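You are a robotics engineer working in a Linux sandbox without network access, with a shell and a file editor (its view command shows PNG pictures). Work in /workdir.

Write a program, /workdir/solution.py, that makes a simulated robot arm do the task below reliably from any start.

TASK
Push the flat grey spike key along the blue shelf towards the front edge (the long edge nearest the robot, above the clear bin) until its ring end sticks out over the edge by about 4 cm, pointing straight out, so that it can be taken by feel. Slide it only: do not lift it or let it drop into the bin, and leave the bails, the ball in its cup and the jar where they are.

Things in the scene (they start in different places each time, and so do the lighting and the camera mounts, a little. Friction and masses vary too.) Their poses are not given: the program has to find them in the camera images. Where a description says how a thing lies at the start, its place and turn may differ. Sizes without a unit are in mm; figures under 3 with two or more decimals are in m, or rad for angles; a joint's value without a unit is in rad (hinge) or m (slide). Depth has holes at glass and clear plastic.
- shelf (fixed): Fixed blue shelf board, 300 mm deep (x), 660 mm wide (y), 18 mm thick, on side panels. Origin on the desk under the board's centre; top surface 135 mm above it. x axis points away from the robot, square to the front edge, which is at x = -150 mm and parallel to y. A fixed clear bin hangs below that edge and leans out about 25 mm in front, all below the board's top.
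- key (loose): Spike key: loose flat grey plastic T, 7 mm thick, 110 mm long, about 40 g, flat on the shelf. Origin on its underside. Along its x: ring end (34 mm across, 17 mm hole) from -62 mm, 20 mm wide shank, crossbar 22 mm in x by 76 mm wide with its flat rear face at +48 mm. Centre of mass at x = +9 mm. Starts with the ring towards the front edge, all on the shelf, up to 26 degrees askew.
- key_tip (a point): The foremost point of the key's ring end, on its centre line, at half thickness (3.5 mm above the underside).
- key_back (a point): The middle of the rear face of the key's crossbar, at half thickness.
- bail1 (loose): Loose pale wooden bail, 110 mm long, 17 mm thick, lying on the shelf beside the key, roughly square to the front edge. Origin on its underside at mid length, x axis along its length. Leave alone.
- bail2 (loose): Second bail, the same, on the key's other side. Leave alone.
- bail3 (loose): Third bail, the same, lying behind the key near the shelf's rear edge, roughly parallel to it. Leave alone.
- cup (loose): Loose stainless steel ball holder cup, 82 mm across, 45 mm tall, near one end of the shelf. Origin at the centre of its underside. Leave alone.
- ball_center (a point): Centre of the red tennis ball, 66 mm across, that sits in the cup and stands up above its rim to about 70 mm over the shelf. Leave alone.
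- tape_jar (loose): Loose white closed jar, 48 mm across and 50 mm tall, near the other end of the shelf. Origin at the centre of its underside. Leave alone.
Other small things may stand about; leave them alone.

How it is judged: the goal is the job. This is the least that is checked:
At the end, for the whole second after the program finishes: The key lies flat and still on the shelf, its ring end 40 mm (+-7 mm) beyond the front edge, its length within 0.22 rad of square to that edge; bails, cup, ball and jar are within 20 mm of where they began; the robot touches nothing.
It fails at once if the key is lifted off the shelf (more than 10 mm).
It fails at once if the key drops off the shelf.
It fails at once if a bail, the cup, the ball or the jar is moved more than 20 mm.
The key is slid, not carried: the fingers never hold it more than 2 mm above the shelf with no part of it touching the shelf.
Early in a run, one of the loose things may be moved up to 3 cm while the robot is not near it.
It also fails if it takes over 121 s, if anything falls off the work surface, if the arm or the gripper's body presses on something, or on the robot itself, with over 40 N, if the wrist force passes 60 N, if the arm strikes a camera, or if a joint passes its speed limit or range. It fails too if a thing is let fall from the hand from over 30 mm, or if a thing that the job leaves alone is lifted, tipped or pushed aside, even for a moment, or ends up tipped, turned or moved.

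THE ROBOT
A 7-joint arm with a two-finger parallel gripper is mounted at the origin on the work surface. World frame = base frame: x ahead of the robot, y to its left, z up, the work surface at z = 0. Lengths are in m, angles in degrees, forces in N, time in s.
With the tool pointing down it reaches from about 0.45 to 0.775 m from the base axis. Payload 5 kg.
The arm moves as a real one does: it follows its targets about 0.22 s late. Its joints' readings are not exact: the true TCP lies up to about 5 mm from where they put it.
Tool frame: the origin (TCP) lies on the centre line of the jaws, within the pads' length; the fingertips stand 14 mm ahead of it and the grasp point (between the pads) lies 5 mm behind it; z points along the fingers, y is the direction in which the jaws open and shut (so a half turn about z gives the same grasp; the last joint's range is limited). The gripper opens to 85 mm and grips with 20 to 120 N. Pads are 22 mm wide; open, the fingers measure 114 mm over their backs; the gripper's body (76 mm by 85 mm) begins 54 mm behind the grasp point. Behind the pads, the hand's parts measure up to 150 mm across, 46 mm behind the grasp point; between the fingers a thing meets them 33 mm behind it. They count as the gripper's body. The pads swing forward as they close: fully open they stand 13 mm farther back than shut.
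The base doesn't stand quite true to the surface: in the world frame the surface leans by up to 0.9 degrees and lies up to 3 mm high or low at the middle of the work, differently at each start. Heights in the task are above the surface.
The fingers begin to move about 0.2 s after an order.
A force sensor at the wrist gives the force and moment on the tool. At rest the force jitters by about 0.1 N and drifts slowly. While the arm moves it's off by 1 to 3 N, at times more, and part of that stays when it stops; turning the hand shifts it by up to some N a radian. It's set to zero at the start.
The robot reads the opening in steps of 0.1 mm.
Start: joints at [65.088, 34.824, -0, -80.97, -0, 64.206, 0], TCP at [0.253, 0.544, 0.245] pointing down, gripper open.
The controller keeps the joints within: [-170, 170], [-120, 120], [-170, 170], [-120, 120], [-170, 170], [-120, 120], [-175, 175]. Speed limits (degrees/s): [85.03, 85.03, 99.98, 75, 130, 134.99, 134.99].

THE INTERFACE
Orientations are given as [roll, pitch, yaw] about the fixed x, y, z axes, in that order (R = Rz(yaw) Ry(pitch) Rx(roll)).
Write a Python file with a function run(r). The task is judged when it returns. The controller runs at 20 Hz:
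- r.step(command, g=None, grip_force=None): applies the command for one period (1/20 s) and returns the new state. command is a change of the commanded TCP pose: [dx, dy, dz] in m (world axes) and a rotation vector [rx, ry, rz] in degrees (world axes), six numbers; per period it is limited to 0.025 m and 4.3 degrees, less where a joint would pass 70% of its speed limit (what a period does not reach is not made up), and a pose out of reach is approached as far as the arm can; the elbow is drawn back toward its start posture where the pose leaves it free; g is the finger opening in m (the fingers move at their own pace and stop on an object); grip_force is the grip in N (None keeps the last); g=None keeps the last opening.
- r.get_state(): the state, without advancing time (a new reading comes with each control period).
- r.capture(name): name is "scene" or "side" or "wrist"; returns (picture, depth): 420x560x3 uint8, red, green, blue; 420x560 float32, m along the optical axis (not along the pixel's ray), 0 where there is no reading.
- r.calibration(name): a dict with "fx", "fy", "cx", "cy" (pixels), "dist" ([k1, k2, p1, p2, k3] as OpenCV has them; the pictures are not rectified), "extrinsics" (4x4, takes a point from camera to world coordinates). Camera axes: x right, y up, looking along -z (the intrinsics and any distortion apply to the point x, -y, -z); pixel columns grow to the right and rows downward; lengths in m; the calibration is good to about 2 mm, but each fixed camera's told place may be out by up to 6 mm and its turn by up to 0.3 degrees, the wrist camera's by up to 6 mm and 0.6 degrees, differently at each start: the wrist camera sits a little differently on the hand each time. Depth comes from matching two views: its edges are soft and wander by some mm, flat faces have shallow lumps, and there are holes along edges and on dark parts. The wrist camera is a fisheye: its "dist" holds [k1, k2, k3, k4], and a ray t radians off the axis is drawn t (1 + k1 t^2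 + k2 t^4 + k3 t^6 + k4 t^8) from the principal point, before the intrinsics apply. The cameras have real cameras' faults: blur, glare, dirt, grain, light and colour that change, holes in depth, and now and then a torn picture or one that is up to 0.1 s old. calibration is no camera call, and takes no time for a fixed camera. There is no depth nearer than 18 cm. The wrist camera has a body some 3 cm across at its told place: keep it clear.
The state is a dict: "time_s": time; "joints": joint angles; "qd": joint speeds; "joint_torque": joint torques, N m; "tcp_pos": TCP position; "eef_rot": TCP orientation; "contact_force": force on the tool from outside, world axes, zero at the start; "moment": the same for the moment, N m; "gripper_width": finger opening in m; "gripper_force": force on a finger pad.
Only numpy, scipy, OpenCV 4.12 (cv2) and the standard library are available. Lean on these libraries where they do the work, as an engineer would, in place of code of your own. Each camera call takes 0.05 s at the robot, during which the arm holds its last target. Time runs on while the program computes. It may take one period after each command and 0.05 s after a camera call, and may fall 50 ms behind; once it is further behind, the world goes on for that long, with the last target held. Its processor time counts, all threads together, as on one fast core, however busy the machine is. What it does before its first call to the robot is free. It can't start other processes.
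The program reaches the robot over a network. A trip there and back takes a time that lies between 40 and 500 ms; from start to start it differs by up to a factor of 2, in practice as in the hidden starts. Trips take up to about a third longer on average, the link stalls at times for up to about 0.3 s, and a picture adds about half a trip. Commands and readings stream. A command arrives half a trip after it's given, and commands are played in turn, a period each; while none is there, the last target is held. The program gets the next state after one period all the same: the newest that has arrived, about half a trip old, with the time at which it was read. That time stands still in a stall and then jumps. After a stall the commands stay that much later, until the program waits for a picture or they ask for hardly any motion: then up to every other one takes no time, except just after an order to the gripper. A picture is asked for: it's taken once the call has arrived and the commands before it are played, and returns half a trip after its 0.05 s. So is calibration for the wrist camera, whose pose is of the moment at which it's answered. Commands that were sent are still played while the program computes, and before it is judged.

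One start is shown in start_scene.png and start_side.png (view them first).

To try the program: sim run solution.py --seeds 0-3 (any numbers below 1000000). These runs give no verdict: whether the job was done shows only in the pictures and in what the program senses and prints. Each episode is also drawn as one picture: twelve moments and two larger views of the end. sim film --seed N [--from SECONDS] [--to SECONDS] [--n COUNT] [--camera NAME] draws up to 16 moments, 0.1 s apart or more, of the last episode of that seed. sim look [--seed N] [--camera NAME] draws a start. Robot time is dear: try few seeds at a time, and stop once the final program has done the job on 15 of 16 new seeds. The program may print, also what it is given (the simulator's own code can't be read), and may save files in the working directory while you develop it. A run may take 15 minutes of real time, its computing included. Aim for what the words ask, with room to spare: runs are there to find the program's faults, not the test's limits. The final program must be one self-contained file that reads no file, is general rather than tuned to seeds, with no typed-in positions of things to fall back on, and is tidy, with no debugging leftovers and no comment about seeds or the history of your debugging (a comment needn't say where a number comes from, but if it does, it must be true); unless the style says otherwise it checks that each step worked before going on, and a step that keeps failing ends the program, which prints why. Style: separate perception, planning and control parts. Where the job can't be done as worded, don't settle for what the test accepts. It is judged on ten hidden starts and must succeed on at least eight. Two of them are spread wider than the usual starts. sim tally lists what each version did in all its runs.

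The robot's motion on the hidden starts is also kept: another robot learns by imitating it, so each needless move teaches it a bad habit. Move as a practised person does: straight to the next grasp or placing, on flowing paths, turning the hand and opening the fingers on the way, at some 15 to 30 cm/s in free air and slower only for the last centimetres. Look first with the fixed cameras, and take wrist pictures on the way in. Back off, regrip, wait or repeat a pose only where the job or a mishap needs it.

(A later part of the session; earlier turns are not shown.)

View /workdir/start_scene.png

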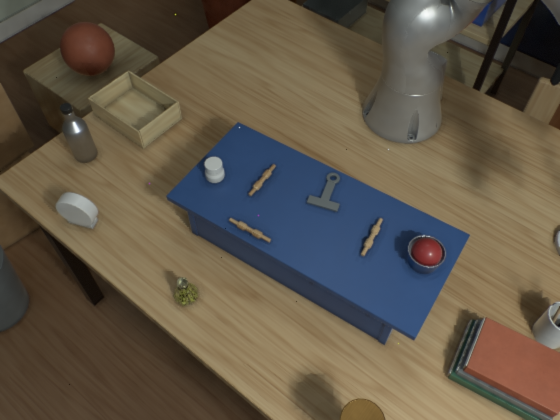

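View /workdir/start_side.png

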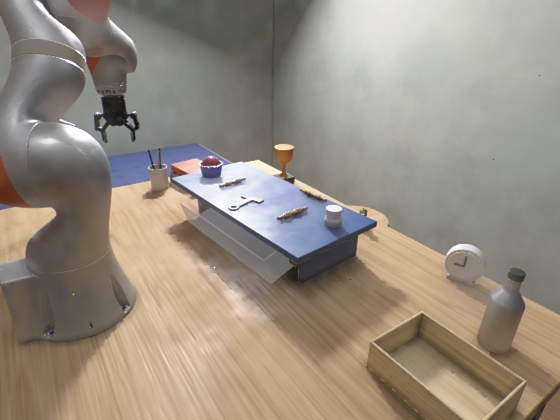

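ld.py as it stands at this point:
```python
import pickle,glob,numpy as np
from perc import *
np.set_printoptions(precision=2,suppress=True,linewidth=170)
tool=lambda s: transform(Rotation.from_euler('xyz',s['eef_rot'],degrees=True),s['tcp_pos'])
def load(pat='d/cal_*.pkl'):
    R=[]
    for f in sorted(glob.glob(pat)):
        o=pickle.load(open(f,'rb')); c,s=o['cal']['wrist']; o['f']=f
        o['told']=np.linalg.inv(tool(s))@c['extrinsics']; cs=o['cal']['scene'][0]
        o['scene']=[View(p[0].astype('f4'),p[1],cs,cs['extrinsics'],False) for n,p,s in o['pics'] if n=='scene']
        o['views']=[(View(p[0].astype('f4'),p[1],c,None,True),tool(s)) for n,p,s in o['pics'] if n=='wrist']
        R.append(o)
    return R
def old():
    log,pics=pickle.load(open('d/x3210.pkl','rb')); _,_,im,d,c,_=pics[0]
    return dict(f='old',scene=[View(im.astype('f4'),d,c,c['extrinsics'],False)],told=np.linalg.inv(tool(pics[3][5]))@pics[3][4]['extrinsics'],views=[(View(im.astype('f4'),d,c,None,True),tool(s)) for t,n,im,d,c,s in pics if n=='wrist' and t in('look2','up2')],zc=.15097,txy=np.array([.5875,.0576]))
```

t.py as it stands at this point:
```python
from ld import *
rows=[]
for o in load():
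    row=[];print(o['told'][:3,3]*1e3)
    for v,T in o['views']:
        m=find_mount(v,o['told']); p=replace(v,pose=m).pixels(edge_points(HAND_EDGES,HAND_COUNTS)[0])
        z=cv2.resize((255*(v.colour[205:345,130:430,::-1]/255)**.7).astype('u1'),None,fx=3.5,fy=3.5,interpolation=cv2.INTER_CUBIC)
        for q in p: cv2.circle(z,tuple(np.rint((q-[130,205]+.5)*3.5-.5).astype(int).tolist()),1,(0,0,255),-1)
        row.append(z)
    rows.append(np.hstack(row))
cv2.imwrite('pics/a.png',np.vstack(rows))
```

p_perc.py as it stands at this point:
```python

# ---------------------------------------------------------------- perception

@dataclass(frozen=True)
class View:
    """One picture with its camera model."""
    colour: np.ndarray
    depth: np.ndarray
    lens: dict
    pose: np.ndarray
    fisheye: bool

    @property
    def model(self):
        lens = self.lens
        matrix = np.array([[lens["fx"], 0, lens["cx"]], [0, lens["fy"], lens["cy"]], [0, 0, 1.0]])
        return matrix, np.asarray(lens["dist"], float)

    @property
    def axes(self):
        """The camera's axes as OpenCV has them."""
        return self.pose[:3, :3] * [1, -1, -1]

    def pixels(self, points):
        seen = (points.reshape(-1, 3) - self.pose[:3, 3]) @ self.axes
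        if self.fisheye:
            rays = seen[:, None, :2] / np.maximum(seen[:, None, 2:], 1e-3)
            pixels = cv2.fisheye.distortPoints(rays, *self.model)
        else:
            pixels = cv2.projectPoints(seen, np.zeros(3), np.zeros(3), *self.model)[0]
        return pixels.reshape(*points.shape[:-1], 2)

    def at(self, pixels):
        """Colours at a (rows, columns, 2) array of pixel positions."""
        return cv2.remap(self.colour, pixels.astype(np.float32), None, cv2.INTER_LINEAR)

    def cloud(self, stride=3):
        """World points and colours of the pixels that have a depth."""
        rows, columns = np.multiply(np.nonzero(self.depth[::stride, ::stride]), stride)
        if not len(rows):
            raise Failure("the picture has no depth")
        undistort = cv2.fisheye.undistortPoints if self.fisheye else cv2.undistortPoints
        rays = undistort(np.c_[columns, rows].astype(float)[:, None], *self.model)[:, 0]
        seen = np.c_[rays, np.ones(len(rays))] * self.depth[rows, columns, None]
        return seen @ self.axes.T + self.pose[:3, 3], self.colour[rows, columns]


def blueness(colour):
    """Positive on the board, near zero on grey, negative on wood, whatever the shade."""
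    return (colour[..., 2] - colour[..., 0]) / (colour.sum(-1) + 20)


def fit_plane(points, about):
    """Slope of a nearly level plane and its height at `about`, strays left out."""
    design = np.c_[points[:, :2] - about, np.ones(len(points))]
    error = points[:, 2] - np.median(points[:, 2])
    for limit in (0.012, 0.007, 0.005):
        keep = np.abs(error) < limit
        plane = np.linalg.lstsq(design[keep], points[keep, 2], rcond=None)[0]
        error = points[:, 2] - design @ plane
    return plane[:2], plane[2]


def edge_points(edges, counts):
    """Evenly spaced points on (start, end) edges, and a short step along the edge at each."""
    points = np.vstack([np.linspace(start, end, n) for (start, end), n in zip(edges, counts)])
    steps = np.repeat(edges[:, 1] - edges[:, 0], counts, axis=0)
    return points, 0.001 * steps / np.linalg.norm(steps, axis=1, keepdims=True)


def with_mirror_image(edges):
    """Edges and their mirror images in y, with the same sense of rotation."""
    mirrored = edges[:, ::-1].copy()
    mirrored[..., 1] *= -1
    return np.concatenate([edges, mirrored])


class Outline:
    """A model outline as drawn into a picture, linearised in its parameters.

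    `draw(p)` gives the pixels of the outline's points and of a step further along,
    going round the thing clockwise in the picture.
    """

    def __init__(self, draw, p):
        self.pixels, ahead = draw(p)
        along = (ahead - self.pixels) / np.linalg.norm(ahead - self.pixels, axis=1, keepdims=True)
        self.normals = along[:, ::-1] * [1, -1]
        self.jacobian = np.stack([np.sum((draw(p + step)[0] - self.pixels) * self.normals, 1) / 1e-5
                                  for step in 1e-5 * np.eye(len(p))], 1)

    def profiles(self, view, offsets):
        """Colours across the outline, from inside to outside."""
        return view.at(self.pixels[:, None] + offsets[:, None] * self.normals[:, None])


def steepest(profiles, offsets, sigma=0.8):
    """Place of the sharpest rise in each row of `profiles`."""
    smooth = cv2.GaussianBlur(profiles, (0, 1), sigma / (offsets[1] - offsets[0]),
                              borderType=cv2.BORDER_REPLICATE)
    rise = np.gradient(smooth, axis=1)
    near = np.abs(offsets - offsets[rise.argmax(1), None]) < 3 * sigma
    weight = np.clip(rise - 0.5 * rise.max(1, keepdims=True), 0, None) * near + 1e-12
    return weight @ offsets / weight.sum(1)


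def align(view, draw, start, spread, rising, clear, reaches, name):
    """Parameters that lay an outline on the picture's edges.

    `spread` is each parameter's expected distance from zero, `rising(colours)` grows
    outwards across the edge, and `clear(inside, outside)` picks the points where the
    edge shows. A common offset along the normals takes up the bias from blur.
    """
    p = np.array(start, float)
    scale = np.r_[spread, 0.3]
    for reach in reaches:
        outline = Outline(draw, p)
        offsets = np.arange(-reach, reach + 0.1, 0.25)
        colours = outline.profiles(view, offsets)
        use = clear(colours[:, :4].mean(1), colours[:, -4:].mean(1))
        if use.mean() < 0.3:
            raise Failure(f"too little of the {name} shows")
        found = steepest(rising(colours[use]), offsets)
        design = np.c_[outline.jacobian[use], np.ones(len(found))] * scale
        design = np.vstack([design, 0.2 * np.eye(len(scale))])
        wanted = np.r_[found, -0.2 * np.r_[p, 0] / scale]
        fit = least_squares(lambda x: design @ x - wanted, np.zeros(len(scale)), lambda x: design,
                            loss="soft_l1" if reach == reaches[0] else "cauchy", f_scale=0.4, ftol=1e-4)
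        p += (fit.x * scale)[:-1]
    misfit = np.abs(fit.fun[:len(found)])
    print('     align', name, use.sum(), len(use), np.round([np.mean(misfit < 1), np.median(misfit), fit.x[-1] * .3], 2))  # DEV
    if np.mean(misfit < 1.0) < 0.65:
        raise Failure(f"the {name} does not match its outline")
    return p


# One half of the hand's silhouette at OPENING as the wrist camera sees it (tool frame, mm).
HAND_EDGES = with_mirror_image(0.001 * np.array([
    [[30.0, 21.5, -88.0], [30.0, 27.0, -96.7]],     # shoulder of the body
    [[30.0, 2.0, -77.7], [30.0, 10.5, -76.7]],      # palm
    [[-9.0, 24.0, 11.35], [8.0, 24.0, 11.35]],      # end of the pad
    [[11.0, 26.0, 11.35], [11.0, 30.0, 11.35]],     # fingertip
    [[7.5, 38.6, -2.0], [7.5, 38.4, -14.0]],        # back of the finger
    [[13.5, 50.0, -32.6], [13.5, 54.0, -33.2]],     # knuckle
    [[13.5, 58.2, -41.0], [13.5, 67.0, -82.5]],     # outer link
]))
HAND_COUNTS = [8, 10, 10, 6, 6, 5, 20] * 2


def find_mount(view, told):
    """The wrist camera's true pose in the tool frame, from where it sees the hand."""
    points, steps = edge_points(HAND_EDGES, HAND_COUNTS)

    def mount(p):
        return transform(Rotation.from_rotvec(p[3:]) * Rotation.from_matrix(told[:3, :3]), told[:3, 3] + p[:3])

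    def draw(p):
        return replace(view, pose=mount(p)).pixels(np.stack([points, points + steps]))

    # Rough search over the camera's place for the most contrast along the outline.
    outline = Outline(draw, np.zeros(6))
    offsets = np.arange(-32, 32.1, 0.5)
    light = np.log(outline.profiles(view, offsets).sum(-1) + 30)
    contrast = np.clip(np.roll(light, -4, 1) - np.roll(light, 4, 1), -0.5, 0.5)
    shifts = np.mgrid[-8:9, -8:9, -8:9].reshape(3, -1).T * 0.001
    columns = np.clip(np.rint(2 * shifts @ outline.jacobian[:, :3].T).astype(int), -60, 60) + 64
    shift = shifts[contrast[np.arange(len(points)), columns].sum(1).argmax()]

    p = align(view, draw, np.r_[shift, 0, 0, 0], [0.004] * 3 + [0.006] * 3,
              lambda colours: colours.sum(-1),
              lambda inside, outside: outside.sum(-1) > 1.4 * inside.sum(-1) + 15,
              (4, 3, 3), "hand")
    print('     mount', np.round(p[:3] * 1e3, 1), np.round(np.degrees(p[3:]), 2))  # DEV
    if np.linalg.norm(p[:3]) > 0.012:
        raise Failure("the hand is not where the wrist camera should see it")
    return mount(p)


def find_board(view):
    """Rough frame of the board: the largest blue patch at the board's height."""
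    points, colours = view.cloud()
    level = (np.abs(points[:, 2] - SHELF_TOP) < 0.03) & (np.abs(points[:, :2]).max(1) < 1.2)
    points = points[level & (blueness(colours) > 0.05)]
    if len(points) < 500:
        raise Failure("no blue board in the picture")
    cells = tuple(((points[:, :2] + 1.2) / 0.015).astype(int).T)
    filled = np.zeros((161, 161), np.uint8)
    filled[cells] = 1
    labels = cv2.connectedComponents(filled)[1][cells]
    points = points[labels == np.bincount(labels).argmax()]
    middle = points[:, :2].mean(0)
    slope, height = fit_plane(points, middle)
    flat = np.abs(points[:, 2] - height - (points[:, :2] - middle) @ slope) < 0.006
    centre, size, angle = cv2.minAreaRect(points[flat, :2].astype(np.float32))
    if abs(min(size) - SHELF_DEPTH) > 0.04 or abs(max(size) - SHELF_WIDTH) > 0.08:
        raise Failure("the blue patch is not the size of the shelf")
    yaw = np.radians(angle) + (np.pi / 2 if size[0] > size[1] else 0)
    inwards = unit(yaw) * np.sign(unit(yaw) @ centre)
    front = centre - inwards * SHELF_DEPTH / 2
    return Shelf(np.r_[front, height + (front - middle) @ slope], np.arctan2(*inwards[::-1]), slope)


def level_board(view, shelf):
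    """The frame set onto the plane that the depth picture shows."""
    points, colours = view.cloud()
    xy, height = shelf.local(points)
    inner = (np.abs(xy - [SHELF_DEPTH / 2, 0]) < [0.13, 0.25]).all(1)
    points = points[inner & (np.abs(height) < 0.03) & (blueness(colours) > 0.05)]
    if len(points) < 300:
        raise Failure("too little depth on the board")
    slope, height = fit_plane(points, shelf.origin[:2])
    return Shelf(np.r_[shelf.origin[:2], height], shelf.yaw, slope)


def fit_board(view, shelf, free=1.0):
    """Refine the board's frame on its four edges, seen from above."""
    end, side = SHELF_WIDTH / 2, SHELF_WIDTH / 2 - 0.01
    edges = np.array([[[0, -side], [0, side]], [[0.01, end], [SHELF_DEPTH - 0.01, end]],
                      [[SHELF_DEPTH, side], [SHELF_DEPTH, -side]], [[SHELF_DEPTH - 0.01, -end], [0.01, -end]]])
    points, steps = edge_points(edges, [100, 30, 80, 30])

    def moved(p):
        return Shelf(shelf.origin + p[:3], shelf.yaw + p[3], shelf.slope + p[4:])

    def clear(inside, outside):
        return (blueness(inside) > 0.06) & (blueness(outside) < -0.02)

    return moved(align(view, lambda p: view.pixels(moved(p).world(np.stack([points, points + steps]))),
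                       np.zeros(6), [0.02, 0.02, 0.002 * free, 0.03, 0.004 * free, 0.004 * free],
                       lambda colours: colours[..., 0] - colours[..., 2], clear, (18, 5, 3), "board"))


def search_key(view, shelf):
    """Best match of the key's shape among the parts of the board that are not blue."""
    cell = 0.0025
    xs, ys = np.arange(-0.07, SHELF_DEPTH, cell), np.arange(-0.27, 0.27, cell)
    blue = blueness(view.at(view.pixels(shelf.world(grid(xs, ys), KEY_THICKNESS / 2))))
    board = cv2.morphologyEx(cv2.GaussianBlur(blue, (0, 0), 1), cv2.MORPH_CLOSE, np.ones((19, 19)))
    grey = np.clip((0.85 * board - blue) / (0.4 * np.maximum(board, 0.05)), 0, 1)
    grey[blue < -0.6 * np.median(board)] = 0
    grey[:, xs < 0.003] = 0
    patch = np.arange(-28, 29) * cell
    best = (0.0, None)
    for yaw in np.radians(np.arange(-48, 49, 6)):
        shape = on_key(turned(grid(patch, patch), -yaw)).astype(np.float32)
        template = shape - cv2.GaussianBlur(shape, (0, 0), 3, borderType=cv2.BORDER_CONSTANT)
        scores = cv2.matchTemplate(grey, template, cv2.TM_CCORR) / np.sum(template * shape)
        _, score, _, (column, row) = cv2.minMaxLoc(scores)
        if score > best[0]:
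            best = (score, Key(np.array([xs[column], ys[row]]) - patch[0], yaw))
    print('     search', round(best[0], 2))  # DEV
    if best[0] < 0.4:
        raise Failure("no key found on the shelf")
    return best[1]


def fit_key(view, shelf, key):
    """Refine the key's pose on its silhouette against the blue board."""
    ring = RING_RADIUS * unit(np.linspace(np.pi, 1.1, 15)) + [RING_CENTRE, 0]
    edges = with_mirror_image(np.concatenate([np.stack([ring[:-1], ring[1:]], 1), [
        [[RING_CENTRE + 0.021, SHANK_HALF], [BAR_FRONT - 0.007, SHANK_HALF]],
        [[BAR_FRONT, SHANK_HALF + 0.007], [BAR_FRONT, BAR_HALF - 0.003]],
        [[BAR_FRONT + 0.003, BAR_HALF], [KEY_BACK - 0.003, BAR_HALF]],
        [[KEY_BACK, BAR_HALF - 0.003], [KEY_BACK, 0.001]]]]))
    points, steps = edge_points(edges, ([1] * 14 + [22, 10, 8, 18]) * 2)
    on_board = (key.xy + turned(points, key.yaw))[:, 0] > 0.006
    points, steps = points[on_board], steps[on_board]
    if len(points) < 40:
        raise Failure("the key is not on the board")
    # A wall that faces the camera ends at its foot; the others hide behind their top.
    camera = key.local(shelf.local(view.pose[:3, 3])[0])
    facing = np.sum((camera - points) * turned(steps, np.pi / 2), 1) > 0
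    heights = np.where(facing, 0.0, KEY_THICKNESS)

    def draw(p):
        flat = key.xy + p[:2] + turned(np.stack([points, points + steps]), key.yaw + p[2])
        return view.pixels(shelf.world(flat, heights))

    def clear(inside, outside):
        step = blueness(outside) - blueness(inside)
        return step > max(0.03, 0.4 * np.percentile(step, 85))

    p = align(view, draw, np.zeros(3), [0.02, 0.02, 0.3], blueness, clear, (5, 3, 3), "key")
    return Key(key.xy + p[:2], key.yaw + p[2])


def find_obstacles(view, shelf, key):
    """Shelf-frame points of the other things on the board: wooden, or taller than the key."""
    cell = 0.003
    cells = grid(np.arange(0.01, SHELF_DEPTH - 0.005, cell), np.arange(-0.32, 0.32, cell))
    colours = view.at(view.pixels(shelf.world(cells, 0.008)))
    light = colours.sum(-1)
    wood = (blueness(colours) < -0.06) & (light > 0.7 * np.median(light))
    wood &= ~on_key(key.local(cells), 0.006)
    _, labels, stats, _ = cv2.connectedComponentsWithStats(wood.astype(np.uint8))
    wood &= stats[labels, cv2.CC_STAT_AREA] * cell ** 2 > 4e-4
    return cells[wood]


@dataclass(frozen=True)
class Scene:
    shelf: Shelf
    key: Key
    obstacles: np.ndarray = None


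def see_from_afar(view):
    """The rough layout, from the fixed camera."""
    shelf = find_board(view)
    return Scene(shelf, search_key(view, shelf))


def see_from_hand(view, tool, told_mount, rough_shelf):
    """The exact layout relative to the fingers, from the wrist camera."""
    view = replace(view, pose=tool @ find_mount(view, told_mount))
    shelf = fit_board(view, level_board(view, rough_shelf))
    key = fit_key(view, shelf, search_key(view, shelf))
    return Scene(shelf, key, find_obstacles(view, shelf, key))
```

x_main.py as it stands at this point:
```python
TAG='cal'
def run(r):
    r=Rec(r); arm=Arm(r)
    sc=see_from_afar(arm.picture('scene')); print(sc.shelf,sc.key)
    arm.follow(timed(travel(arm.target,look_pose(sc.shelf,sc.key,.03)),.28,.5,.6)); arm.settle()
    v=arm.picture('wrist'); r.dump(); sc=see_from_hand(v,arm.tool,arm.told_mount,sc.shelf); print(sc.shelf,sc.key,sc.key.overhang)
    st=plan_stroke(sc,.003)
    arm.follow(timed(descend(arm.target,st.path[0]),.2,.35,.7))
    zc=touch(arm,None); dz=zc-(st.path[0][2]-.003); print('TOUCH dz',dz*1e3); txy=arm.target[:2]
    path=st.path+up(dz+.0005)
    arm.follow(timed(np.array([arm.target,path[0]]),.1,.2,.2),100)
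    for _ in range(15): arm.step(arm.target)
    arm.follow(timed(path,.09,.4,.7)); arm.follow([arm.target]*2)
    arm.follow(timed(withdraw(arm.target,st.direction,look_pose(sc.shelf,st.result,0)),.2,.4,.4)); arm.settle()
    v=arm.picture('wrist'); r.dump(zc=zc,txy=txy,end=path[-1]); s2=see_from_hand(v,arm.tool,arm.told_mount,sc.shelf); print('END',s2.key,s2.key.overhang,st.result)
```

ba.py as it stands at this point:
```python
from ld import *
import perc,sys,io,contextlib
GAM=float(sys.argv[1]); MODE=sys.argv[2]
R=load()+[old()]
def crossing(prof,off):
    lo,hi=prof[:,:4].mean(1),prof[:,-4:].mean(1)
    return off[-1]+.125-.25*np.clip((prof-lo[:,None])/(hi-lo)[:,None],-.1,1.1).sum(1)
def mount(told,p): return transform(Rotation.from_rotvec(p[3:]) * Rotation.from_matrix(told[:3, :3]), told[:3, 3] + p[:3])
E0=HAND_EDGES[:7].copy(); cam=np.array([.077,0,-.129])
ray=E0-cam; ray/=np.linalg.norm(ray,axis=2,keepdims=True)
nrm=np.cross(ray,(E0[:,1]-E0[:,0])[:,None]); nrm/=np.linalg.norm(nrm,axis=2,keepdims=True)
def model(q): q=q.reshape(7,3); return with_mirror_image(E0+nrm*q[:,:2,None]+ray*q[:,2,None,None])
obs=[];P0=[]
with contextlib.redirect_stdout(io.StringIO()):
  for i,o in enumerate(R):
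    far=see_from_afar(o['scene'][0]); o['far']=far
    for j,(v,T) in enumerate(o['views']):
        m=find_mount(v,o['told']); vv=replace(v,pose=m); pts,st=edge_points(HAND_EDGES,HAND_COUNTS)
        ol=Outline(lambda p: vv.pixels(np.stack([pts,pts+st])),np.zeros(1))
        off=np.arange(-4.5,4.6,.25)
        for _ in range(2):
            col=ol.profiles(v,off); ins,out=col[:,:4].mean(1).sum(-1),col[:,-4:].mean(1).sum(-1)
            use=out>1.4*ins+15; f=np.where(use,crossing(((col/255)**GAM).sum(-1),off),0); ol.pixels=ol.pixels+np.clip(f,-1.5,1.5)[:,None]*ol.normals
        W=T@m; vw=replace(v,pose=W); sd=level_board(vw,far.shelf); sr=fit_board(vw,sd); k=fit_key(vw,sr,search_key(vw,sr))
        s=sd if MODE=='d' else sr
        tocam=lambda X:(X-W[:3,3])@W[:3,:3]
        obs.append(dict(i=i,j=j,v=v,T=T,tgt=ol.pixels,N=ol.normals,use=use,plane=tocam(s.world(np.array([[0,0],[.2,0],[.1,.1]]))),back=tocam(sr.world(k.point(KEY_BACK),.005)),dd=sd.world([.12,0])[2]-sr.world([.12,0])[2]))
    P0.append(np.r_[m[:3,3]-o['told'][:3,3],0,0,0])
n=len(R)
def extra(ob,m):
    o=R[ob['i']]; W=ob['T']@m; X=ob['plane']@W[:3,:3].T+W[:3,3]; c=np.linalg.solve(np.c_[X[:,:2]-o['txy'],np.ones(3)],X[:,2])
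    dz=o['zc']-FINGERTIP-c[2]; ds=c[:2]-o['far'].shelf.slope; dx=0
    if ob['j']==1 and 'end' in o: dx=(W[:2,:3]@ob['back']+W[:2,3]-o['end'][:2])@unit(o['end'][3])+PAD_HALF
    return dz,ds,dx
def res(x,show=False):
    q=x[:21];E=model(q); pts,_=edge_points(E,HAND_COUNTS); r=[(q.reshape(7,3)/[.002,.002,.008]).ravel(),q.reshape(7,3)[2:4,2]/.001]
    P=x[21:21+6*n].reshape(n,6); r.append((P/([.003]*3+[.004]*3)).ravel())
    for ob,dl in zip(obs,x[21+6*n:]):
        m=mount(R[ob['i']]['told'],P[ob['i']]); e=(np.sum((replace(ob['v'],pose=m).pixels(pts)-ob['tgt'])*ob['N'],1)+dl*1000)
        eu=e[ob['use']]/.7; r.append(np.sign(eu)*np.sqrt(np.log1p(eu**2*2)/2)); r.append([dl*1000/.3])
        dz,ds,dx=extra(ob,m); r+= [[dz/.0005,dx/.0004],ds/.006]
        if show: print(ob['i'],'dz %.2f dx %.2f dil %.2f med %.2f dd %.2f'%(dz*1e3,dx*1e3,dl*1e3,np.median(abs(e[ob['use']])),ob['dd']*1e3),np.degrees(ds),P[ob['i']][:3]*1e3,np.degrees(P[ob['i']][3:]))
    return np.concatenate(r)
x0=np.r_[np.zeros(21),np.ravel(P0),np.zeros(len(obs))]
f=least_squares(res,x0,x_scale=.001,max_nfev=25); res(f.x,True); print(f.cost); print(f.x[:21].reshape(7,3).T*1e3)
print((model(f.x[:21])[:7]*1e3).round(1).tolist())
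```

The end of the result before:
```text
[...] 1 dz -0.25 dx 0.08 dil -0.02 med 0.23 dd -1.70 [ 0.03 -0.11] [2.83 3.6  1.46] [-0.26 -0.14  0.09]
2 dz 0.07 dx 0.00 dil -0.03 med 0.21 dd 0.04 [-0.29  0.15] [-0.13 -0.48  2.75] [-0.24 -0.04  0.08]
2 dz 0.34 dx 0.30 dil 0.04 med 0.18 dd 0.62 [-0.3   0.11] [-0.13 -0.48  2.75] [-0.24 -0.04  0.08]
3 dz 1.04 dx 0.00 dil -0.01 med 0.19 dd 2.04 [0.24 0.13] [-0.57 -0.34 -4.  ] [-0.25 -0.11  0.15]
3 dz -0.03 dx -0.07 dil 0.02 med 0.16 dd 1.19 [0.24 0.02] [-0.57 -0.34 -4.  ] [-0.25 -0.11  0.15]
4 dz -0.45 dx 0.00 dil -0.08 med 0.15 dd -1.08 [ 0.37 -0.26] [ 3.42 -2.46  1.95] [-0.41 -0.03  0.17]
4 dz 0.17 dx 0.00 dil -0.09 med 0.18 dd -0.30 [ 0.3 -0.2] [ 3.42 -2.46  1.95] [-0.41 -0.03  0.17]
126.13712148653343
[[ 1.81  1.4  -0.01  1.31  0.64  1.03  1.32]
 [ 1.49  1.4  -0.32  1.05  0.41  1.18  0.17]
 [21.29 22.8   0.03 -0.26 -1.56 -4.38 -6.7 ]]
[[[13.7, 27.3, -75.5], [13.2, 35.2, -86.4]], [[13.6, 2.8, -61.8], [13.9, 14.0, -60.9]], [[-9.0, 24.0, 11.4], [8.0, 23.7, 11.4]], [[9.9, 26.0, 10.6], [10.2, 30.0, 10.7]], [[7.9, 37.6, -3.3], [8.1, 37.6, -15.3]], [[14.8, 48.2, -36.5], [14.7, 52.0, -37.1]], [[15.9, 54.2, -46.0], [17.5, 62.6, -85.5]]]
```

```bash
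cd /workdir; python3 - <<'E'
import re
s=open('p_perc.py').read()
s=s.replace('''def align(view,''','''def midway(profiles, offsets):
    """Middle of the rise in each row of `profiles`, however blurred it is."""
    low, high = profiles[:, :4].mean(1, keepdims=True), profiles[:, -4:].mean(1, keepdims=True)
    risen = np.clip((profiles - low) / np.maximum(high - low, 1e-6), -0.1, 1.1)
    return offsets[-1] + (offsets[1] - offsets[0]) * (0.5 - risen.sum(1))


def align(view,''')
s=s.replace("    for reach in reaches:\n        outline","    for reach, locate in zip(reaches, (steepest, midway, midway, midway)):\n        outline")
s=s.replace("found = steepest(rising(colours[use]), offsets)","found = locate(rising(colours[use]), offsets)")
s=s.replace('loss="soft_l1" if reach == reaches[0] else "cauchy"','loss="soft_l1" if locate is steepest else "cauchy"')
s=s.replace('''        design = np.vstack([design, 0.2 * np.eye(len(scale))])
        wanted = np.r_[found, -0.2 * np.r_[p, 0] / scale]
''','''        design = np.vstack([design] + [0.2 * np.eye(len(scale))] * 9)
        wanted = np.r_[found, np.tile(-0.2 * np.r_[p, 0] / scale, 9)]
''')
a=s.index('    [[30.0, 21.5'); b=s.index(']))\nHAND_COUNTS')
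s=s[:a]+'''    [[15.3, 26.6, -76.8], [14.9, 34.3, -87.5]],     # shoulder of the body
    [[16.1, 2.7, -64.4], [16.4, 13.4, -63.5]],      # palm
    [[-9.0, 24.0, 11.4], [8.0, 23.7, 11.4]],        # end of the pad
    [[9.9, 26.0, 10.6], [10.2, 30.0, 10.7]],        # fingertip
    [[7.6, 37.7, -2.8], [7.8, 37.7, -14.8]],        # back of the finger
    [[16.1, 47.2, -38.4], [16.0, 51.0, -39.0]],     # knuckle
    [[16.0, 54.1, -46.1], [17.6, 62.4, -85.6]],     # outer link
'''+s[b:]
s=s.replace('''[0.004] * 3 + [0.006] * 3,
              lambda colours: colours.sum(-1),''','''[0.003] * 3 + [0.004] * 3,
              lambda colours: linear(colours).sum(-1),''').replace('(4, 3, 3), "hand"','(4.5, 4.5, 4.5), "hand"')
s=s.replace('''def fit_plane(''','''def linear(colour):
    return (colour / 255) ** 2.2


def fit_plane(''')
s=s.replace('clear, (18, 5, 3), "board"','clear, (18, 5, 3.5), "board"').replace("[0.02, 0.02, 0.002 * free, 0.03, 0.004 * free, 0.004 * free]","[0.05, 0.05, 0.003 * free, 0.1, 0.004 * free, 0.004 * free]").replace("[0.02, 0.02, 0.3]","[0.05, 0.05, 1.0]")
open('p_perc.py','w').write(s)
E
cat p_head.py p_perc.py > perc.py; cat > ev.py <<'E'
from ld import *
import io,contextlib,sys
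rows=[]
for o in load()+[old()]:
    out=[]
    with contextlib.redirect_stdout(io.StringIO()):
        far=see_from_afar(o['scene'][0])
        for j,(v,T) in enumerate(o['views']):
            m=find_mount(v,o['told']); vw=replace(v,pose=T@m); sd=level_board(vw,far.shelf); sr=fit_board(vw,sd); k=fit_key(vw,sr,search_key(vw,sr))
            dz=[-(s.local(np.r_[o['txy'],o['zc']-FINGERTIP])[1])*1e3 for s in (sd,sr)]
            dx=((sr.world(k.point(KEY_BACK))[:2]-o['end'][:2])@unit(o['end'][3])+PAD_HALF)*1e3 if j and 'end' in o else np.nan
            rv=np.degrees(Rotation.from_matrix(m[:3,:3]@o['told'][:3,:3].T).as_rotvec())
            out.append((j,np.r_[dz,dx,k.overhang*1e3],(m-o['told'])[:3,3]*1e3,rv,np.degrees(np.r_[sr.slope-far.shelf.slope,sd.slope-far.shelf.slope]),sr.world([0,0])[:2]*1e3)); rows.append(np.r_[j,dz,np.mean(dz),dx])
    for l in out: print(o['f'][-9:],*l)
rows=np.array(rows)
for j in (0,1): print(np.nanmean(rows[rows[:,0]==j],0),np.nanstd(rows[rows[:,0]==j],0))
E
python3 ev.py 2>/dev/null
```

```text
_4584.pkl 0 [  0.02  -1.53    nan -50.91] [ 4.57 -0.32 -0.03] [ 0.28 -0.09 -0.23] [ 0.2  -0.06  0.23 -0.07] [507.13  62.81]
_4584.pkl 1 [ 0.62 -0.84 -0.17 37.13] [ 4.71 -0.17 -0.23] [ 0.26 -0.05 -0.12] [ 0.25 -0.11  0.25 -0.11] [507.2   62.72]
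_4585.pkl 0 [ -0.52   0.25    nan -30.42] [2.55 3.56 0.73] [-0.3   0.23  0.06] [ 0.36 -0.07  0.39 -0.11] [507.16 125.51]
_4585.pkl 1 [-0.53  0.18  1.01 32.52] [2.72 3.63 0.78] [-0.22  0.15  0.05] [ 0.27 -0.01  0.33 -0.03] [506.94 126.  ]
_4586.pkl 0 [ -0.1   -1.21    nan -20.89] [-0.12 -0.48  2.88] [-0.21 -0.05  0.06] [-0.3   0.25 -0.25  0.15] [492.85  49.85]
_4586.pkl 1 [ 0.13 -1.08 -0.26 38.11] [-0.07 -0.41  2.97] [-0.24 -0.1   0.11] [-0.38  0.15 -0.32  0.06] [492.68  49.79]
_4587.pkl 0 [  0.3   -2.28    nan -49.4 ] [-0.75 -0.4  -3.5 ] [-0.13 -0.14  0.06] [0.22 0.28 0.21 0.28] [486.15 -49.35]
_4587.pkl 1 [ 0.26 -1.73 -1.29 40.43] [-0.28 -0.32 -3.38] [-0.27 -0.29  0.18] [0.01 0.05 0.01 0.05] [485.77 -49.5 ]
old 0 [ -0.53  -0.74    nan -59.06] [ 3.47 -2.41  1.92] [-0.4  -0.01  0.18] [ 0.41 -0.18  0.33 -0.14] [392.11  30.74]
old 1 [  0.06  -0.46    nan -59.28] [ 3.16 -2.45  1.78] [-0.4   0.14  0.18] [ 0.47 -0.18  0.5  -0.15] [392.74  31.3 ]
[ 0.   -0.17 -1.1  -0.63   nan] [0.   0.32 0.84 0.28  nan]
[ 1.    0.11 -0.79 -0.34 -0.18] [0.   0.37 0.64 0.24 0.82]
```

```bash
cd /workdir; python3 - <<'E'
s=open('p_perc.py').read()
s=s.replace('''def find_board(view):''','''def without_hand(view, mount):
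    """The view with the hand painted black."""
    half = len(HAND_EDGES) // 2
    right = HAND_EDGES[1:half].reshape(-1, 3)
    line = replace(view, pose=mount).pixels(np.vstack([right[::-1] * [1, -1, 1], right]))
    bottom = len(view.colour)
    polygon = [np.vstack([[line[0, 0], bottom], line, [line[-1, 0], bottom]]).round().astype(np.int32)]
    colour = cv2.fillPoly(view.colour.copy(), polygon, 0)
    return replace(view, colour=cv2.polylines(colour, polygon, True, 0, 5))


def find_board(view):''')
s=s.replace('''    blue = blueness(view.at(view.pixels(shelf.world(grid(xs, ys), KEY_THICKNESS / 2))))
''','''    colours = view.at(view.pixels(shelf.world(grid(xs, ys), KEY_THICKNESS / 2)))
    blue = blueness(colours)
''')
s=s.replace("grey[blue < -0.6 * np.median(board)] = 0","grey[(blue < -0.6 * np.median(board)) | (colours.sum(-1) < 20)] = 0")
s=s.replace("if best[0] < 0.4:","if best[0] < 0.3:")
s=s.replace('''    view = replace(view, pose=tool @ find_mount(view, told_mount))
    shelf = fit_board(view, level_board(view, rough_shelf))
    key = fit_key(view, shelf, search_key(view, shelf))
''','''    mount = find_mount(view, told_mount)
    view = replace(without_hand(view, mount), pose=tool @ mount)
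    shelf = fit_board(view, level_board(view, rough_shelf))
    key = fit_key(view, shelf, search_key(view, shelf))
''')
open('p_perc.py','w').write(s)
E
sed -i 's/plan_stroke(sc,.003)/plan_stroke(sc,.004)/; s/\[2\]-.003)/[2]-.004)/; s/up(dz+.0005)/up(dz-.0005)/' x_main.py
cat p_head.py p_perc.py > perc.py; cat perc.py p_plan.py p_rec.py x_main.py > x.py; sim run x.py --seeds 5-10 | grep -v -e Shelf -e drawn; python3 ev.py 2>/dev/null
```

```text
seed 5: ran (16.57 s)
  peaks (forces smoothed over 0.04 s; joint_speed as a share of its limit): {'wrist_N': 21.54, 'joint_speed': 0.31}
  printed:
    /workdir/d/cal_15678_8065.pkl
         search 0.63
         align hand 112 130 [0.9  0.26 0.17]
         mount [-2.4 -1.1 -1.7] [ 0.05 -0.57  0.04]
         align board 166 240 [ 0.99  0.09 -0.18]
         search 0.77
         align key 144 144 [1.   0.2  0.39]
    TOUCH dz 1.9847015810713908
         align hand 101 130 [0.96 0.22 0.06]
         mount [-3.  -0.9 -1.8] [ 0.22 -0.29 -0.03]
         align board 186 240 [ 1.    0.09 -0.18]
         search 0.49
         align key 108 108 [1.   0.18 0.3 ]
    END Key(xy=array([ 0.02200881, -0.00593982]), yaw=np.float64(0.011578962255634031)) 0.03998703628654364 Key(xy=array([ 0.022     , -0.00497947]), yaw=np.float64(0.0))
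seed 6: ran (17.1 s, 0.05 s of it while the program computed)
  peaks (forces smoothed over 0.04 s; joint_speed as a share of its limit): {'wrist_N': 16.82, 'joint_speed': 0.34}
  printed:
    /workdir/d/cal_15678_8068.pkl
         search 0.66
         align hand 122 130 [0.93 0.2  0.06]
         mount [ 0.4 -2.   4.6] [-0.24 -0.06  0.11]
         align board 179 240 [ 0.99  0.17 -0.38]
         search 0.68
         align key 138 144 [0.96 0.33 0.51]
    TOUCH dz 0.5781959872014075
         align hand 129 130 [0.96 0.24 0.  ]
         mount [ 0.4 -1.9  4.6] [-0.2  -0.06  0.15]
         align board 188 240 [ 1.    0.17 -0.3 ]
         search 0.42
         align key 91 106 [0.93 0.28 0.19]
    END Key(xy=array([0.02177387, 0.01597685]), yaw=np.float64(-0.0027712460388582233)) 0.040225892060707924 Key(xy=array([0.022     , 0.01637046]), yaw=np.float64(0.0))
seed 7: ran (17.39 s, 0.1 s of it while the program computed)
  peaks (forces smoothed over 0.04 s; joint_speed as a share of its limit): {'wrist_N': 22.12, 'joint_speed': 0.33}
  printed:
    /workdir/d/cal_15678_8067.pkl
         search 0.69
         align hand 129 130 [ 0.98  0.21 -0.01]
         mount [0.2 1.7 1.7] [-0.12 -0.01  0.18]
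         align board 208 240 [ 0.99  0.09 -0.3 ]
         search 0.76
         align key 144 144 [0.99 0.16 0.25]
    TOUCH dz 0.8991367562211638
         align hand 130 130 [0.95 0.16 0.12]
         mount [0.  1.7 1.8] [-0.16  0.14  0.18]
         align board 199 240 [ 0.99  0.08 -0.32]
         search 0.53
         align key 108 108 [0.95 0.23 0.26]
    END Key(xy=array([0.02197535, 0.02642618]), yaw=np.float64(0.01943176856708977)) 0.040012941949469825 Key(xy=array([0.022     , 0.02769608]), yaw=np.float64(0.0))
seed 8: ran (18.27 s, 0.05 s of it while the program computed)
  peaks (forces smoothed over 0.04 s; joint_speed as a share of its limit): {'wrist_N': 27.87, 'joint_speed': 0.35}
  printed:
    /workdir/d/cal_15679_8072.pkl
         search 0.65
         align hand 126 130 [ 0.92  0.2  -0.03]
         mount [1.6 2.4 1.5] [ 0.14  0.01 -0.16]
         align board 181 240 [ 1.    0.07 -0.26]
         search 0.77
         align key 144 144 [1.   0.21 0.52]
    TOUCH dz 0.5720962007676744
         align hand 126 130 [ 0.95  0.17 -0.05]
         mount [1.6 2.1 1.5] [ 0.11 -0.04 -0.3 ]
         align board 184 240 [ 0.99  0.08 -0.24]
         search 0.47
         align key 104 108 [0.81 0.17 0.57]
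    END Key(xy=array([ 0.02022604, -0.00634752]), yaw=np.float64(-0.003019576627170883)) 0.04177367894653125 Key(xy=array([ 0.022     , -0.00641501]), yaw=np.float64(0.0))
seed 9: ran (17.55 s, 0.05 s of it while the program computed)
  peaks (forces smoothed over 0.04 s; joint_speed as a share of its limit): {'wrist_N': 20.23, 'joint_speed': 0.41}
  printed:
    /workdir/d/cal_15722_8605.pkl
         search 0.65
         align hand 79 130 [0.95 0.29 0.14]
         mount [ 1.  -2.2  2.1] [ 0.06 -0.19 -0.01]
         align board 161 240 [ 0.99  0.08 -0.04]
         search 0.7
         align key 140 144 [0.96 0.16 0.44]
    TOUCH dz 0.5541540539483192
         align hand 109 130 [0.95 0.22 0.13]
         mount [ 1.4 -2.   2.4] [ 0.08 -0.51  0.07]
         align board 190 240 [ 1.    0.08 -0.19]
         search 0.49
         align key 108 108 [1.   0.25 0.26]
    END Key(xy=array([0.02311105, 0.02709855]), yaw=np.float64(-0.00012132685537634576)) 0.03888894506241112 Key(xy=array([0.022     , 0.02555188]), yaw=np.float64(0.0))
seed 10: ran (16.82 s, 0.05 s of it while the program computed)
  peaks (forces smoothed over 0.04 s; joint_speed as a share of its limit): {'wrist_N': 18.79, 'joint_speed': 0.38}
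  printed:
    /workdir/d/cal_15726_8710.pkl
         search 0.62
         align hand 126 130 [ 0.94  0.19 -0.14]
         mount [ 3.8  2.8 -2.1] [-0.47 -0.13  0.05]
         align board 180 240 [ 1.    0.07 -0.22]
         search 0.75
         align key 144 144 [0.99 0.12 0.36]
    TOUCH dz 1.3078228657394664
         align hand 126 130 [0.97 0.17 0.  ]
         mount [ 3.7  2.9 -2.1] [-0.49 -0.01  0.11]
         align board 183 240 [ 1.    0.07 -0.21]
         search 0.5
         align key 108 108 [0.99 0.2  0.34]
    END Key(xy=array([ 0.02124855, -0.03986732]), yaw=np.float64(0.0031667085643288565)) 0.04075113645386061 Key(xy=array([ 0.022     , -0.04062604]), yaw=np.float64(0.0))
6 run
_4584.pkl 0 [  0.02  -1.53    nan -50.91] [ 4.57 -0.32 -0.03] [ 0.28 -0.09 -0.23] [ 0.2  -0.06  0.23 -0.07] [507.13  62.81]
_4584.pkl 1 [ 0.62 -0.84 -0.17 37.13] [ 4.71 -0.17 -0.23] [ 0.26 -0.05 -0.12] [ 0.25 -0.11  0.25 -0.11] [507.2   62.72]
_4585.pkl 0 [ -0.52   0.25    nan -30.42] [2.55 3.56 0.73] [-0.3   0.23  0.06] [ 0.36 -0.07  0.39 -0.11] [507.16 125.51]
_4585.pkl 1 [-0.53  0.18  1.01 32.52] [2.72 3.63 0.78] [-0.22  0.15  0.05] [ 0.27 -0.01  0.33 -0.03] [506.94 126.  ]
_4586.pkl 0 [ -0.1   -1.21    nan -20.89] [-0.12 -0.48  2.88] [-0.21 -0.05  0.06] [-0.3   0.25 -0.25  0.15] [492.85  49.85]
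_4586.pkl 1 [ 0.13 -1.08 -0.26 38.11] [-0.07 -0.41  2.97] [-0.24 -0.1   0.11] [-0.38  0.15 -0.32  0.06] [492.68  49.79]
_4587.pkl 0 [  0.3   -2.28    nan -49.4 ] [-0.75 -0.4  -3.5 ] [-0.13 -0.14  0.06] [0.22 0.28 0.21 0.28] [486.15 -49.35]
_4587.pkl 1 [ 0.26 -1.73 -1.29 40.43] [-0.28 -0.32 -3.38] [-0.27 -0.29  0.18] [0.01 0.05 0.01 0.05] [485.77 -49.5 ]
_8065.pkl 0 [ -0.96  -1.87    nan -21.01] [-2.39 -1.14 -1.7 ] [ 0.05 -0.57  0.04] [-0.09  0.72 -0.03  0.63] [485.47  46.42]
_8065.pkl 1 [-0.46 -1.48  0.69 39.99] [-3.03 -0.94 -1.84] [ 0.22 -0.29 -0.03] [0.12 0.65 0.17 0.55] [486.14  46.62]
_8067.pkl 0 [ -0.11  -0.79    nan -32.37] [0.23 1.75 1.73] [-0.12 -0.01  0.18] [ 0.18 -0.27  0.22 -0.33] [405.16  49.16]
_8067.pkl 1 [-0.22 -1.04  0.09 40.03] [0.03 1.71 1.76] [-0.16  0.14  0.18] [ 0.27 -0.21  0.29 -0.24] [405.37  48.91]
_8068.pkl 0 [  0.82  -0.61    nan -68.25] [ 0.41 -2.01  4.55] [-0.24 -0.06  0.11] [-0.14  0.01 -0.11  0.03] [456.28  68.52]
_8068.pkl 1 [ 0.95 -0.75 -0.14 40.22] [ 0.37 -1.92  4.58] [-0.2  -0.06  0.15] [-0.17 -0.01 -0.09  0.02] [456.34  68.99]
_8072.pkl 0 [  0.53  -0.62    nan -61.35] [1.57 2.37 1.54] [ 0.14  0.01 -0.16] [-0.22  0.09 -0.24  0.09] [379.18  32.37]
_8072.pkl 1 [ 0.7  -0.43 -1.82 41.75] [1.62 2.06 1.47] [ 0.11 -0.04 -0.3 ] [-0.23  0.03 -0.24  0.03] [379.11  31.93]
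_8605.pkl 0 [  0.92  -0.31    nan -57.23] [ 1.05 -2.17  2.06] [ 0.06 -0.19 -0.01] [ 0.32 -0.07  0.37 -0.08] [484.97  19.19]
_8605.pkl 1 [ 0.52 -0.4   0.42 38.88] [ 1.38 -1.94  2.37] [ 0.08 -0.51  0.07] [ 0.01 -0.13  0.08 -0.15] [484.19  18.06]
_8710.pkl 0 [  0.83  -1.36    nan -44.36] [ 3.8   2.77 -2.07] [-0.47 -0.13  0.05] [-0.24 -0.56 -0.26 -0.54] [ 407.94 -127.76]
_8710.pkl 1 [ 0.86 -1.3  -0.49 40.78] [ 3.73  2.89 -2.12] [-0.49 -0.01  0.11] [-0.19 -0.49 -0.17 -0.54] [ 408.18 -128.49]
old 0 [ -0.53  -0.74    nan -59.06] [ 3.47 -2.41  1.92] [-0.4  -0.01  0.18] [ 0.41 -0.18  0.33 -0.14] [392.11  30.74]
old 1 [  0.06  -0.46    nan -59.28] [ 3.16 -2.45  1.78] [-0.4   0.14  0.18] [ 0.47 -0.18  0.5  -0.15] [392.74  31.3 ]
[ 0.    0.11 -1.01 -0.45   nan] [0.   0.6  0.69 0.48  nan]
[ 1.    0.26 -0.85 -0.29 -0.19] [0.   0.49 0.53 0.35 0.82]
```

```bash
cd /workdir; python3 - <<'E'
s=open('p_perc.py').read()
a=s.index('        design = np.vstack([design]'); b=s.index('        p += (fit.x')
s=s[:a]+'''        before = np.r_[p, 0] / scale
        fit = least_squares(lambda x: np.r_[0.3 * np.arcsinh((design @ x - found) / 0.3), 0.5 * (before + x)],
                            np.zeros(len(scale)), method="lm", ftol=1e-5)
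'''+s[b:]
s=s.replace("misfit = np.abs(fit.fun[:len(found)])","misfit = np.abs(design @ fit.x - found)")
s=s.replace("def fit_board(view, shelf, free=1.0)","def fit_board(view, shelf)").replace(" * free","")
s=s.replace('''    shelf = fit_board(view, level_board(view, rough_shelf))
    key = fit_key(view, shelf, search_key(view, shelf))
    return Scene(shelf, key, find_obstacles(view, shelf, key))
''','''    level = level_board(view, rough_shelf)
    shelf = fit_board(view, level)
    key = fit_key(view, shelf, search_key(view, shelf))
    obstacles = find_obstacles(view, shelf, key)
    # Depth and outline each give the board's height: they must agree, and their mean is used.
    _, difference = level.local(shelf.world(key.xy))
    if abs(difference) > 0.005 or abs(shelf.world(key.xy)[2] - SHELF_TOP) > 0.018:
        raise Failure("the board's height is uncertain")
    return Scene(replace(shelf, origin=shelf.origin - [0, 0, difference / 2]), key, obstacles)
''')
open('p_perc.py','w').write(s)
s=open('ba.py').read()
s=s.replace("s=sd if MODE=='d' else sr","s=replace(sr,origin=sr.origin-[0,0,sd.local(sr.world(k.xy))[1]/2])")
open('ba.py','w').write(s)
E
cat p_head.py p_perc.py > perc.py; export OMP_NUM_THREADS=1; python3 ev.py 2>/dev/null | tail -2; python3 ba.py 2.2 a
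cat > t.py <<'E'
from ld import *
import io,contextlib
from scipy.spatial import cKDTree
for o in load():
    with contextlib.redirect_stdout(io.StringIO()):
        far=see_from_afar(o['scene'][0]); S=[see_from_hand(v,T,o['told'],far.shelf) for v,T in o['views']]
        ob=find_obstacles(o['scene'][0],far.shelf,far.key)
    F=np.array([s['contact_force'] for c,s in o['log']]); z=np.array([s['tcp_pos'][2] for c,s in o['log']]); free=z>o['zc']+.0005
    d=[np.percentile(cKDTree(a).query(b[abs(b[:,1])<.19])[0],95)*1e3 for a,b in((ob,S[0].obstacles),(S[0].obstacles,S[1].obstacles))]
    print(o['f'][-9:],(S[0].key.xy-far.key.xy)*1e3,np.array(d),'maxF',np.linalg.norm(F[free],axis=1).max().round(1),[round(s['time_s'],1) for n,p,s in o['pics']], 'rear',(S[0].obstacles[abs(S[0].obstacles[:,1]-S[0].key.xy[1])<.05][:,0].min(initial=1)-S[0].key.point(.048)[0]).round(3))
E
python3 t.py
```

```text
[ 0.    0.1  -0.95 -0.43   nan] [0.   0.56 0.68 0.45  nan]
[ 1.    0.27 -0.79 -0.26 -0.11] [0.   0.5  0.55 0.36 0.78]
0 dz 0.29 dx 0.00 dil 0.04 med 0.16 dd 1.51 [ 0.22 -0.13] [ 4.62 -0.43 -0.42] [ 0.23 -0.03 -0.23]
0 dz -0.14 dx -0.13 dil 0.02 med 0.17 dd 1.46 [ 0.27 -0.14] [ 4.62 -0.43 -0.42] [ 0.23 -0.03 -0.23]
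1 dz 0.35 dx 0.00 dil -0.02 med 0.27 dd -0.86 [0.16 0.01] [2.75 3.77 0.74] [-0.23  0.02  0.12]
1 dz 0.28 dx 0.55 dil -0.06 med 0.27 dd -0.86 [ 0.13 -0.02] [2.75 3.77 0.74] [-0.23  0.02  0.12]
2 dz 0.27 dx 0.00 dil 0.02 med 0.16 dd 1.01 [-0.22  0.16] [-0.31 -0.57  2.56] [-0.27  0.05  0.07]
2 dz 0.04 dx 0.17 dil 0.07 med 0.18 dd 1.09 [-0.23  0.12] [-0.31 -0.57  2.56] [-0.27  0.05  0.07]
3 dz 0.06 dx 0.00 dil 0.02 med 0.17 dd 2.56 [0.26 0.12] [-0.69 -0.46 -4.26] [-0.27 -0.06  0.12]
3 dz -0.42 dx -0.55 dil 0.06 med 0.15 dd 2.04 [0.26 0.03] [-0.69 -0.46 -4.26] [-0.27 -0.06  0.12]
4 dz 0.46 dx 0.00 dil -0.08 med 0.19 dd 0.62 [0.07 0.57] [-2.95 -1.53 -2.49] [-0.01 -0.34 -0.14]
4 dz 0.28 dx 0.56 dil 0.06 med 0.21 dd 0.80 [0.04 0.43] [-2.95 -1.53 -2.49] [-0.01 -0.34 -0.14]
5 dz 0.06 dx 0.00 dil -0.02 med 0.20 dd 0.68 [ 0.3 -0.2] [-0.    1.94  1.38] [-0.08  0.12  0.25]
5 dz 0.23 dx 0.09 dil 0.01 med 0.16 dd 0.78 [ 0.26 -0.14] [-0.    1.94  1.38] [-0.08  0.12  0.25]
6 dz -0.22 dx 0.00 dil -0.00 med 0.20 dd 1.34 [-0.1  0. ] [ 0.24 -2.02  4.45] [-0.23 -0.02  0.14]
6 dz -0.18 dx -0.05 dil -0.02 med 0.21 dd 1.54 [-0.13 -0.05] [ 0.24 -2.02  4.45] [-0.23 -0.02  0.14]
7 dz -0.51 dx 0.00 dil 0.01 med 0.18 dd 1.09 [-0.06  0.07] [1.41 2.23 1.17] [ 0.13  0.16 -0.24]
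7 dz -0.61 dx -0.97 dil 0.06 med 0.19 dd 1.11 [-0.03  0.07] [1.41 2.23 1.17] [ 0.13  0.16 -0.24]
8 dz -0.05 dx 0.00 dil -0.04 med 0.21 dd 1.14 [ 0.08 -0.22] [ 1.16 -2.21  2.2 ] [ 0.05 -0.47 -0.01]
8 dz -0.22 dx 0.39 dil 0.01 med 0.20 dd 0.81 [ 0.06 -0.16] [ 1.16 -2.21  2.2 ] [ 0.05 -0.47 -0.01]
9 dz -0.24 dx 0.00 dil -0.05 med 0.18 dd 2.15 [-0.08 -0.45] [ 3.66  3.21 -2.54] [-0.39  0.03  0.19]
9 dz -0.31 dx -0.26 dil -0.04 med 0.16 dd 2.07 [-0.13 -0.39] [ 3.66  3.21 -2.54] [-0.39  0.03  0.19]
10 dz 0.29 dx 0.00 dil -0.03 med 0.15 dd 0.27 [ 0.48 -0.23] [ 3.33 -2.57  1.66] [-0.45  0.06  0.17]
10 dz 0.19 dx 0.00 dil -0.05 med 0.17 dd 0.40 [ 0.38 -0.22] [ 3.33 -2.57  1.66] [-0.45  0.06  0.17]
245.761778256389
[[ 0.24  0.22 -0.05  0.01 -0.08  0.06  0.04]
 [ 0.31  0.3   0.07  0.07  0.01  0.24  0.11]
 [ 4.51  4.62 -0.01 -0.17 -0.25  3.24  2.12]]
[[[11.9, 27.9, -74.1], [11.3, 36.0, -85.4]], [[12.8, 2.9, -61.2], [13.1, 14.1, -60.4]], [[-9.0, 24.0, 11.4], [8.0, 23.8, 11.4]], [[10.0, 26.0, 10.4], [10.2, 30.0, 10.5]], [[7.8, 37.7, -3.0], [7.9, 37.6, -15.0]], [[14.4, 48.5, -36.0], [14.1, 52.4, -36.7]], [[14.9, 55.1, -44.6], [16.2, 63.7, -84.7]]]
_4584.pkl [0.54 0.21] [3. 0.] maxF 2.0 [0.7, 4.4, 15.8] rear 0.113
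_4585.pkl [2.2  0.63] [4.24 0.  ] maxF 2.5 [0.9, 4.6, 18.4] rear 0.119
_4586.pkl [ 0.08 -0.61] [3. 0.] maxF 2.6 [0.7, 4.5, 15.0] rear 0.133
_4587.pkl [3.83 1.73] [3.  2.1] maxF 2.5 [1.0, 5.8, 14.6] rear 0.119
_8065.pkl [ 2.97 -0.46] [3. 0.] maxF 3.1 [1.1, 5.3, 15.0] rear 0.14
_8067.pkl [ 1.67 -1.76] [3. 0.] maxF 2.3 [1.0, 4.8, 15.8] rear 0.127
_8068.pkl [2.07 1.18] [3. 3.] maxF 2.6 [0.8, 4.6, 15.6] rear 0.082
_8072.pkl [ 3.   -2.49] [3. 0.] maxF 2.5 [1.2, 5.6, 16.7] rear 0.088
_8605.pkl [ 2.37 -1.09] [3. 3.] maxF 2.2 [1.0, 5.0, 15.9] rear 0.103
_8710.pkl [ 0.95 -0.74] [3.  0.3] maxF 2.0 [0.8, 5.2, 15.3] rear 0.119
```

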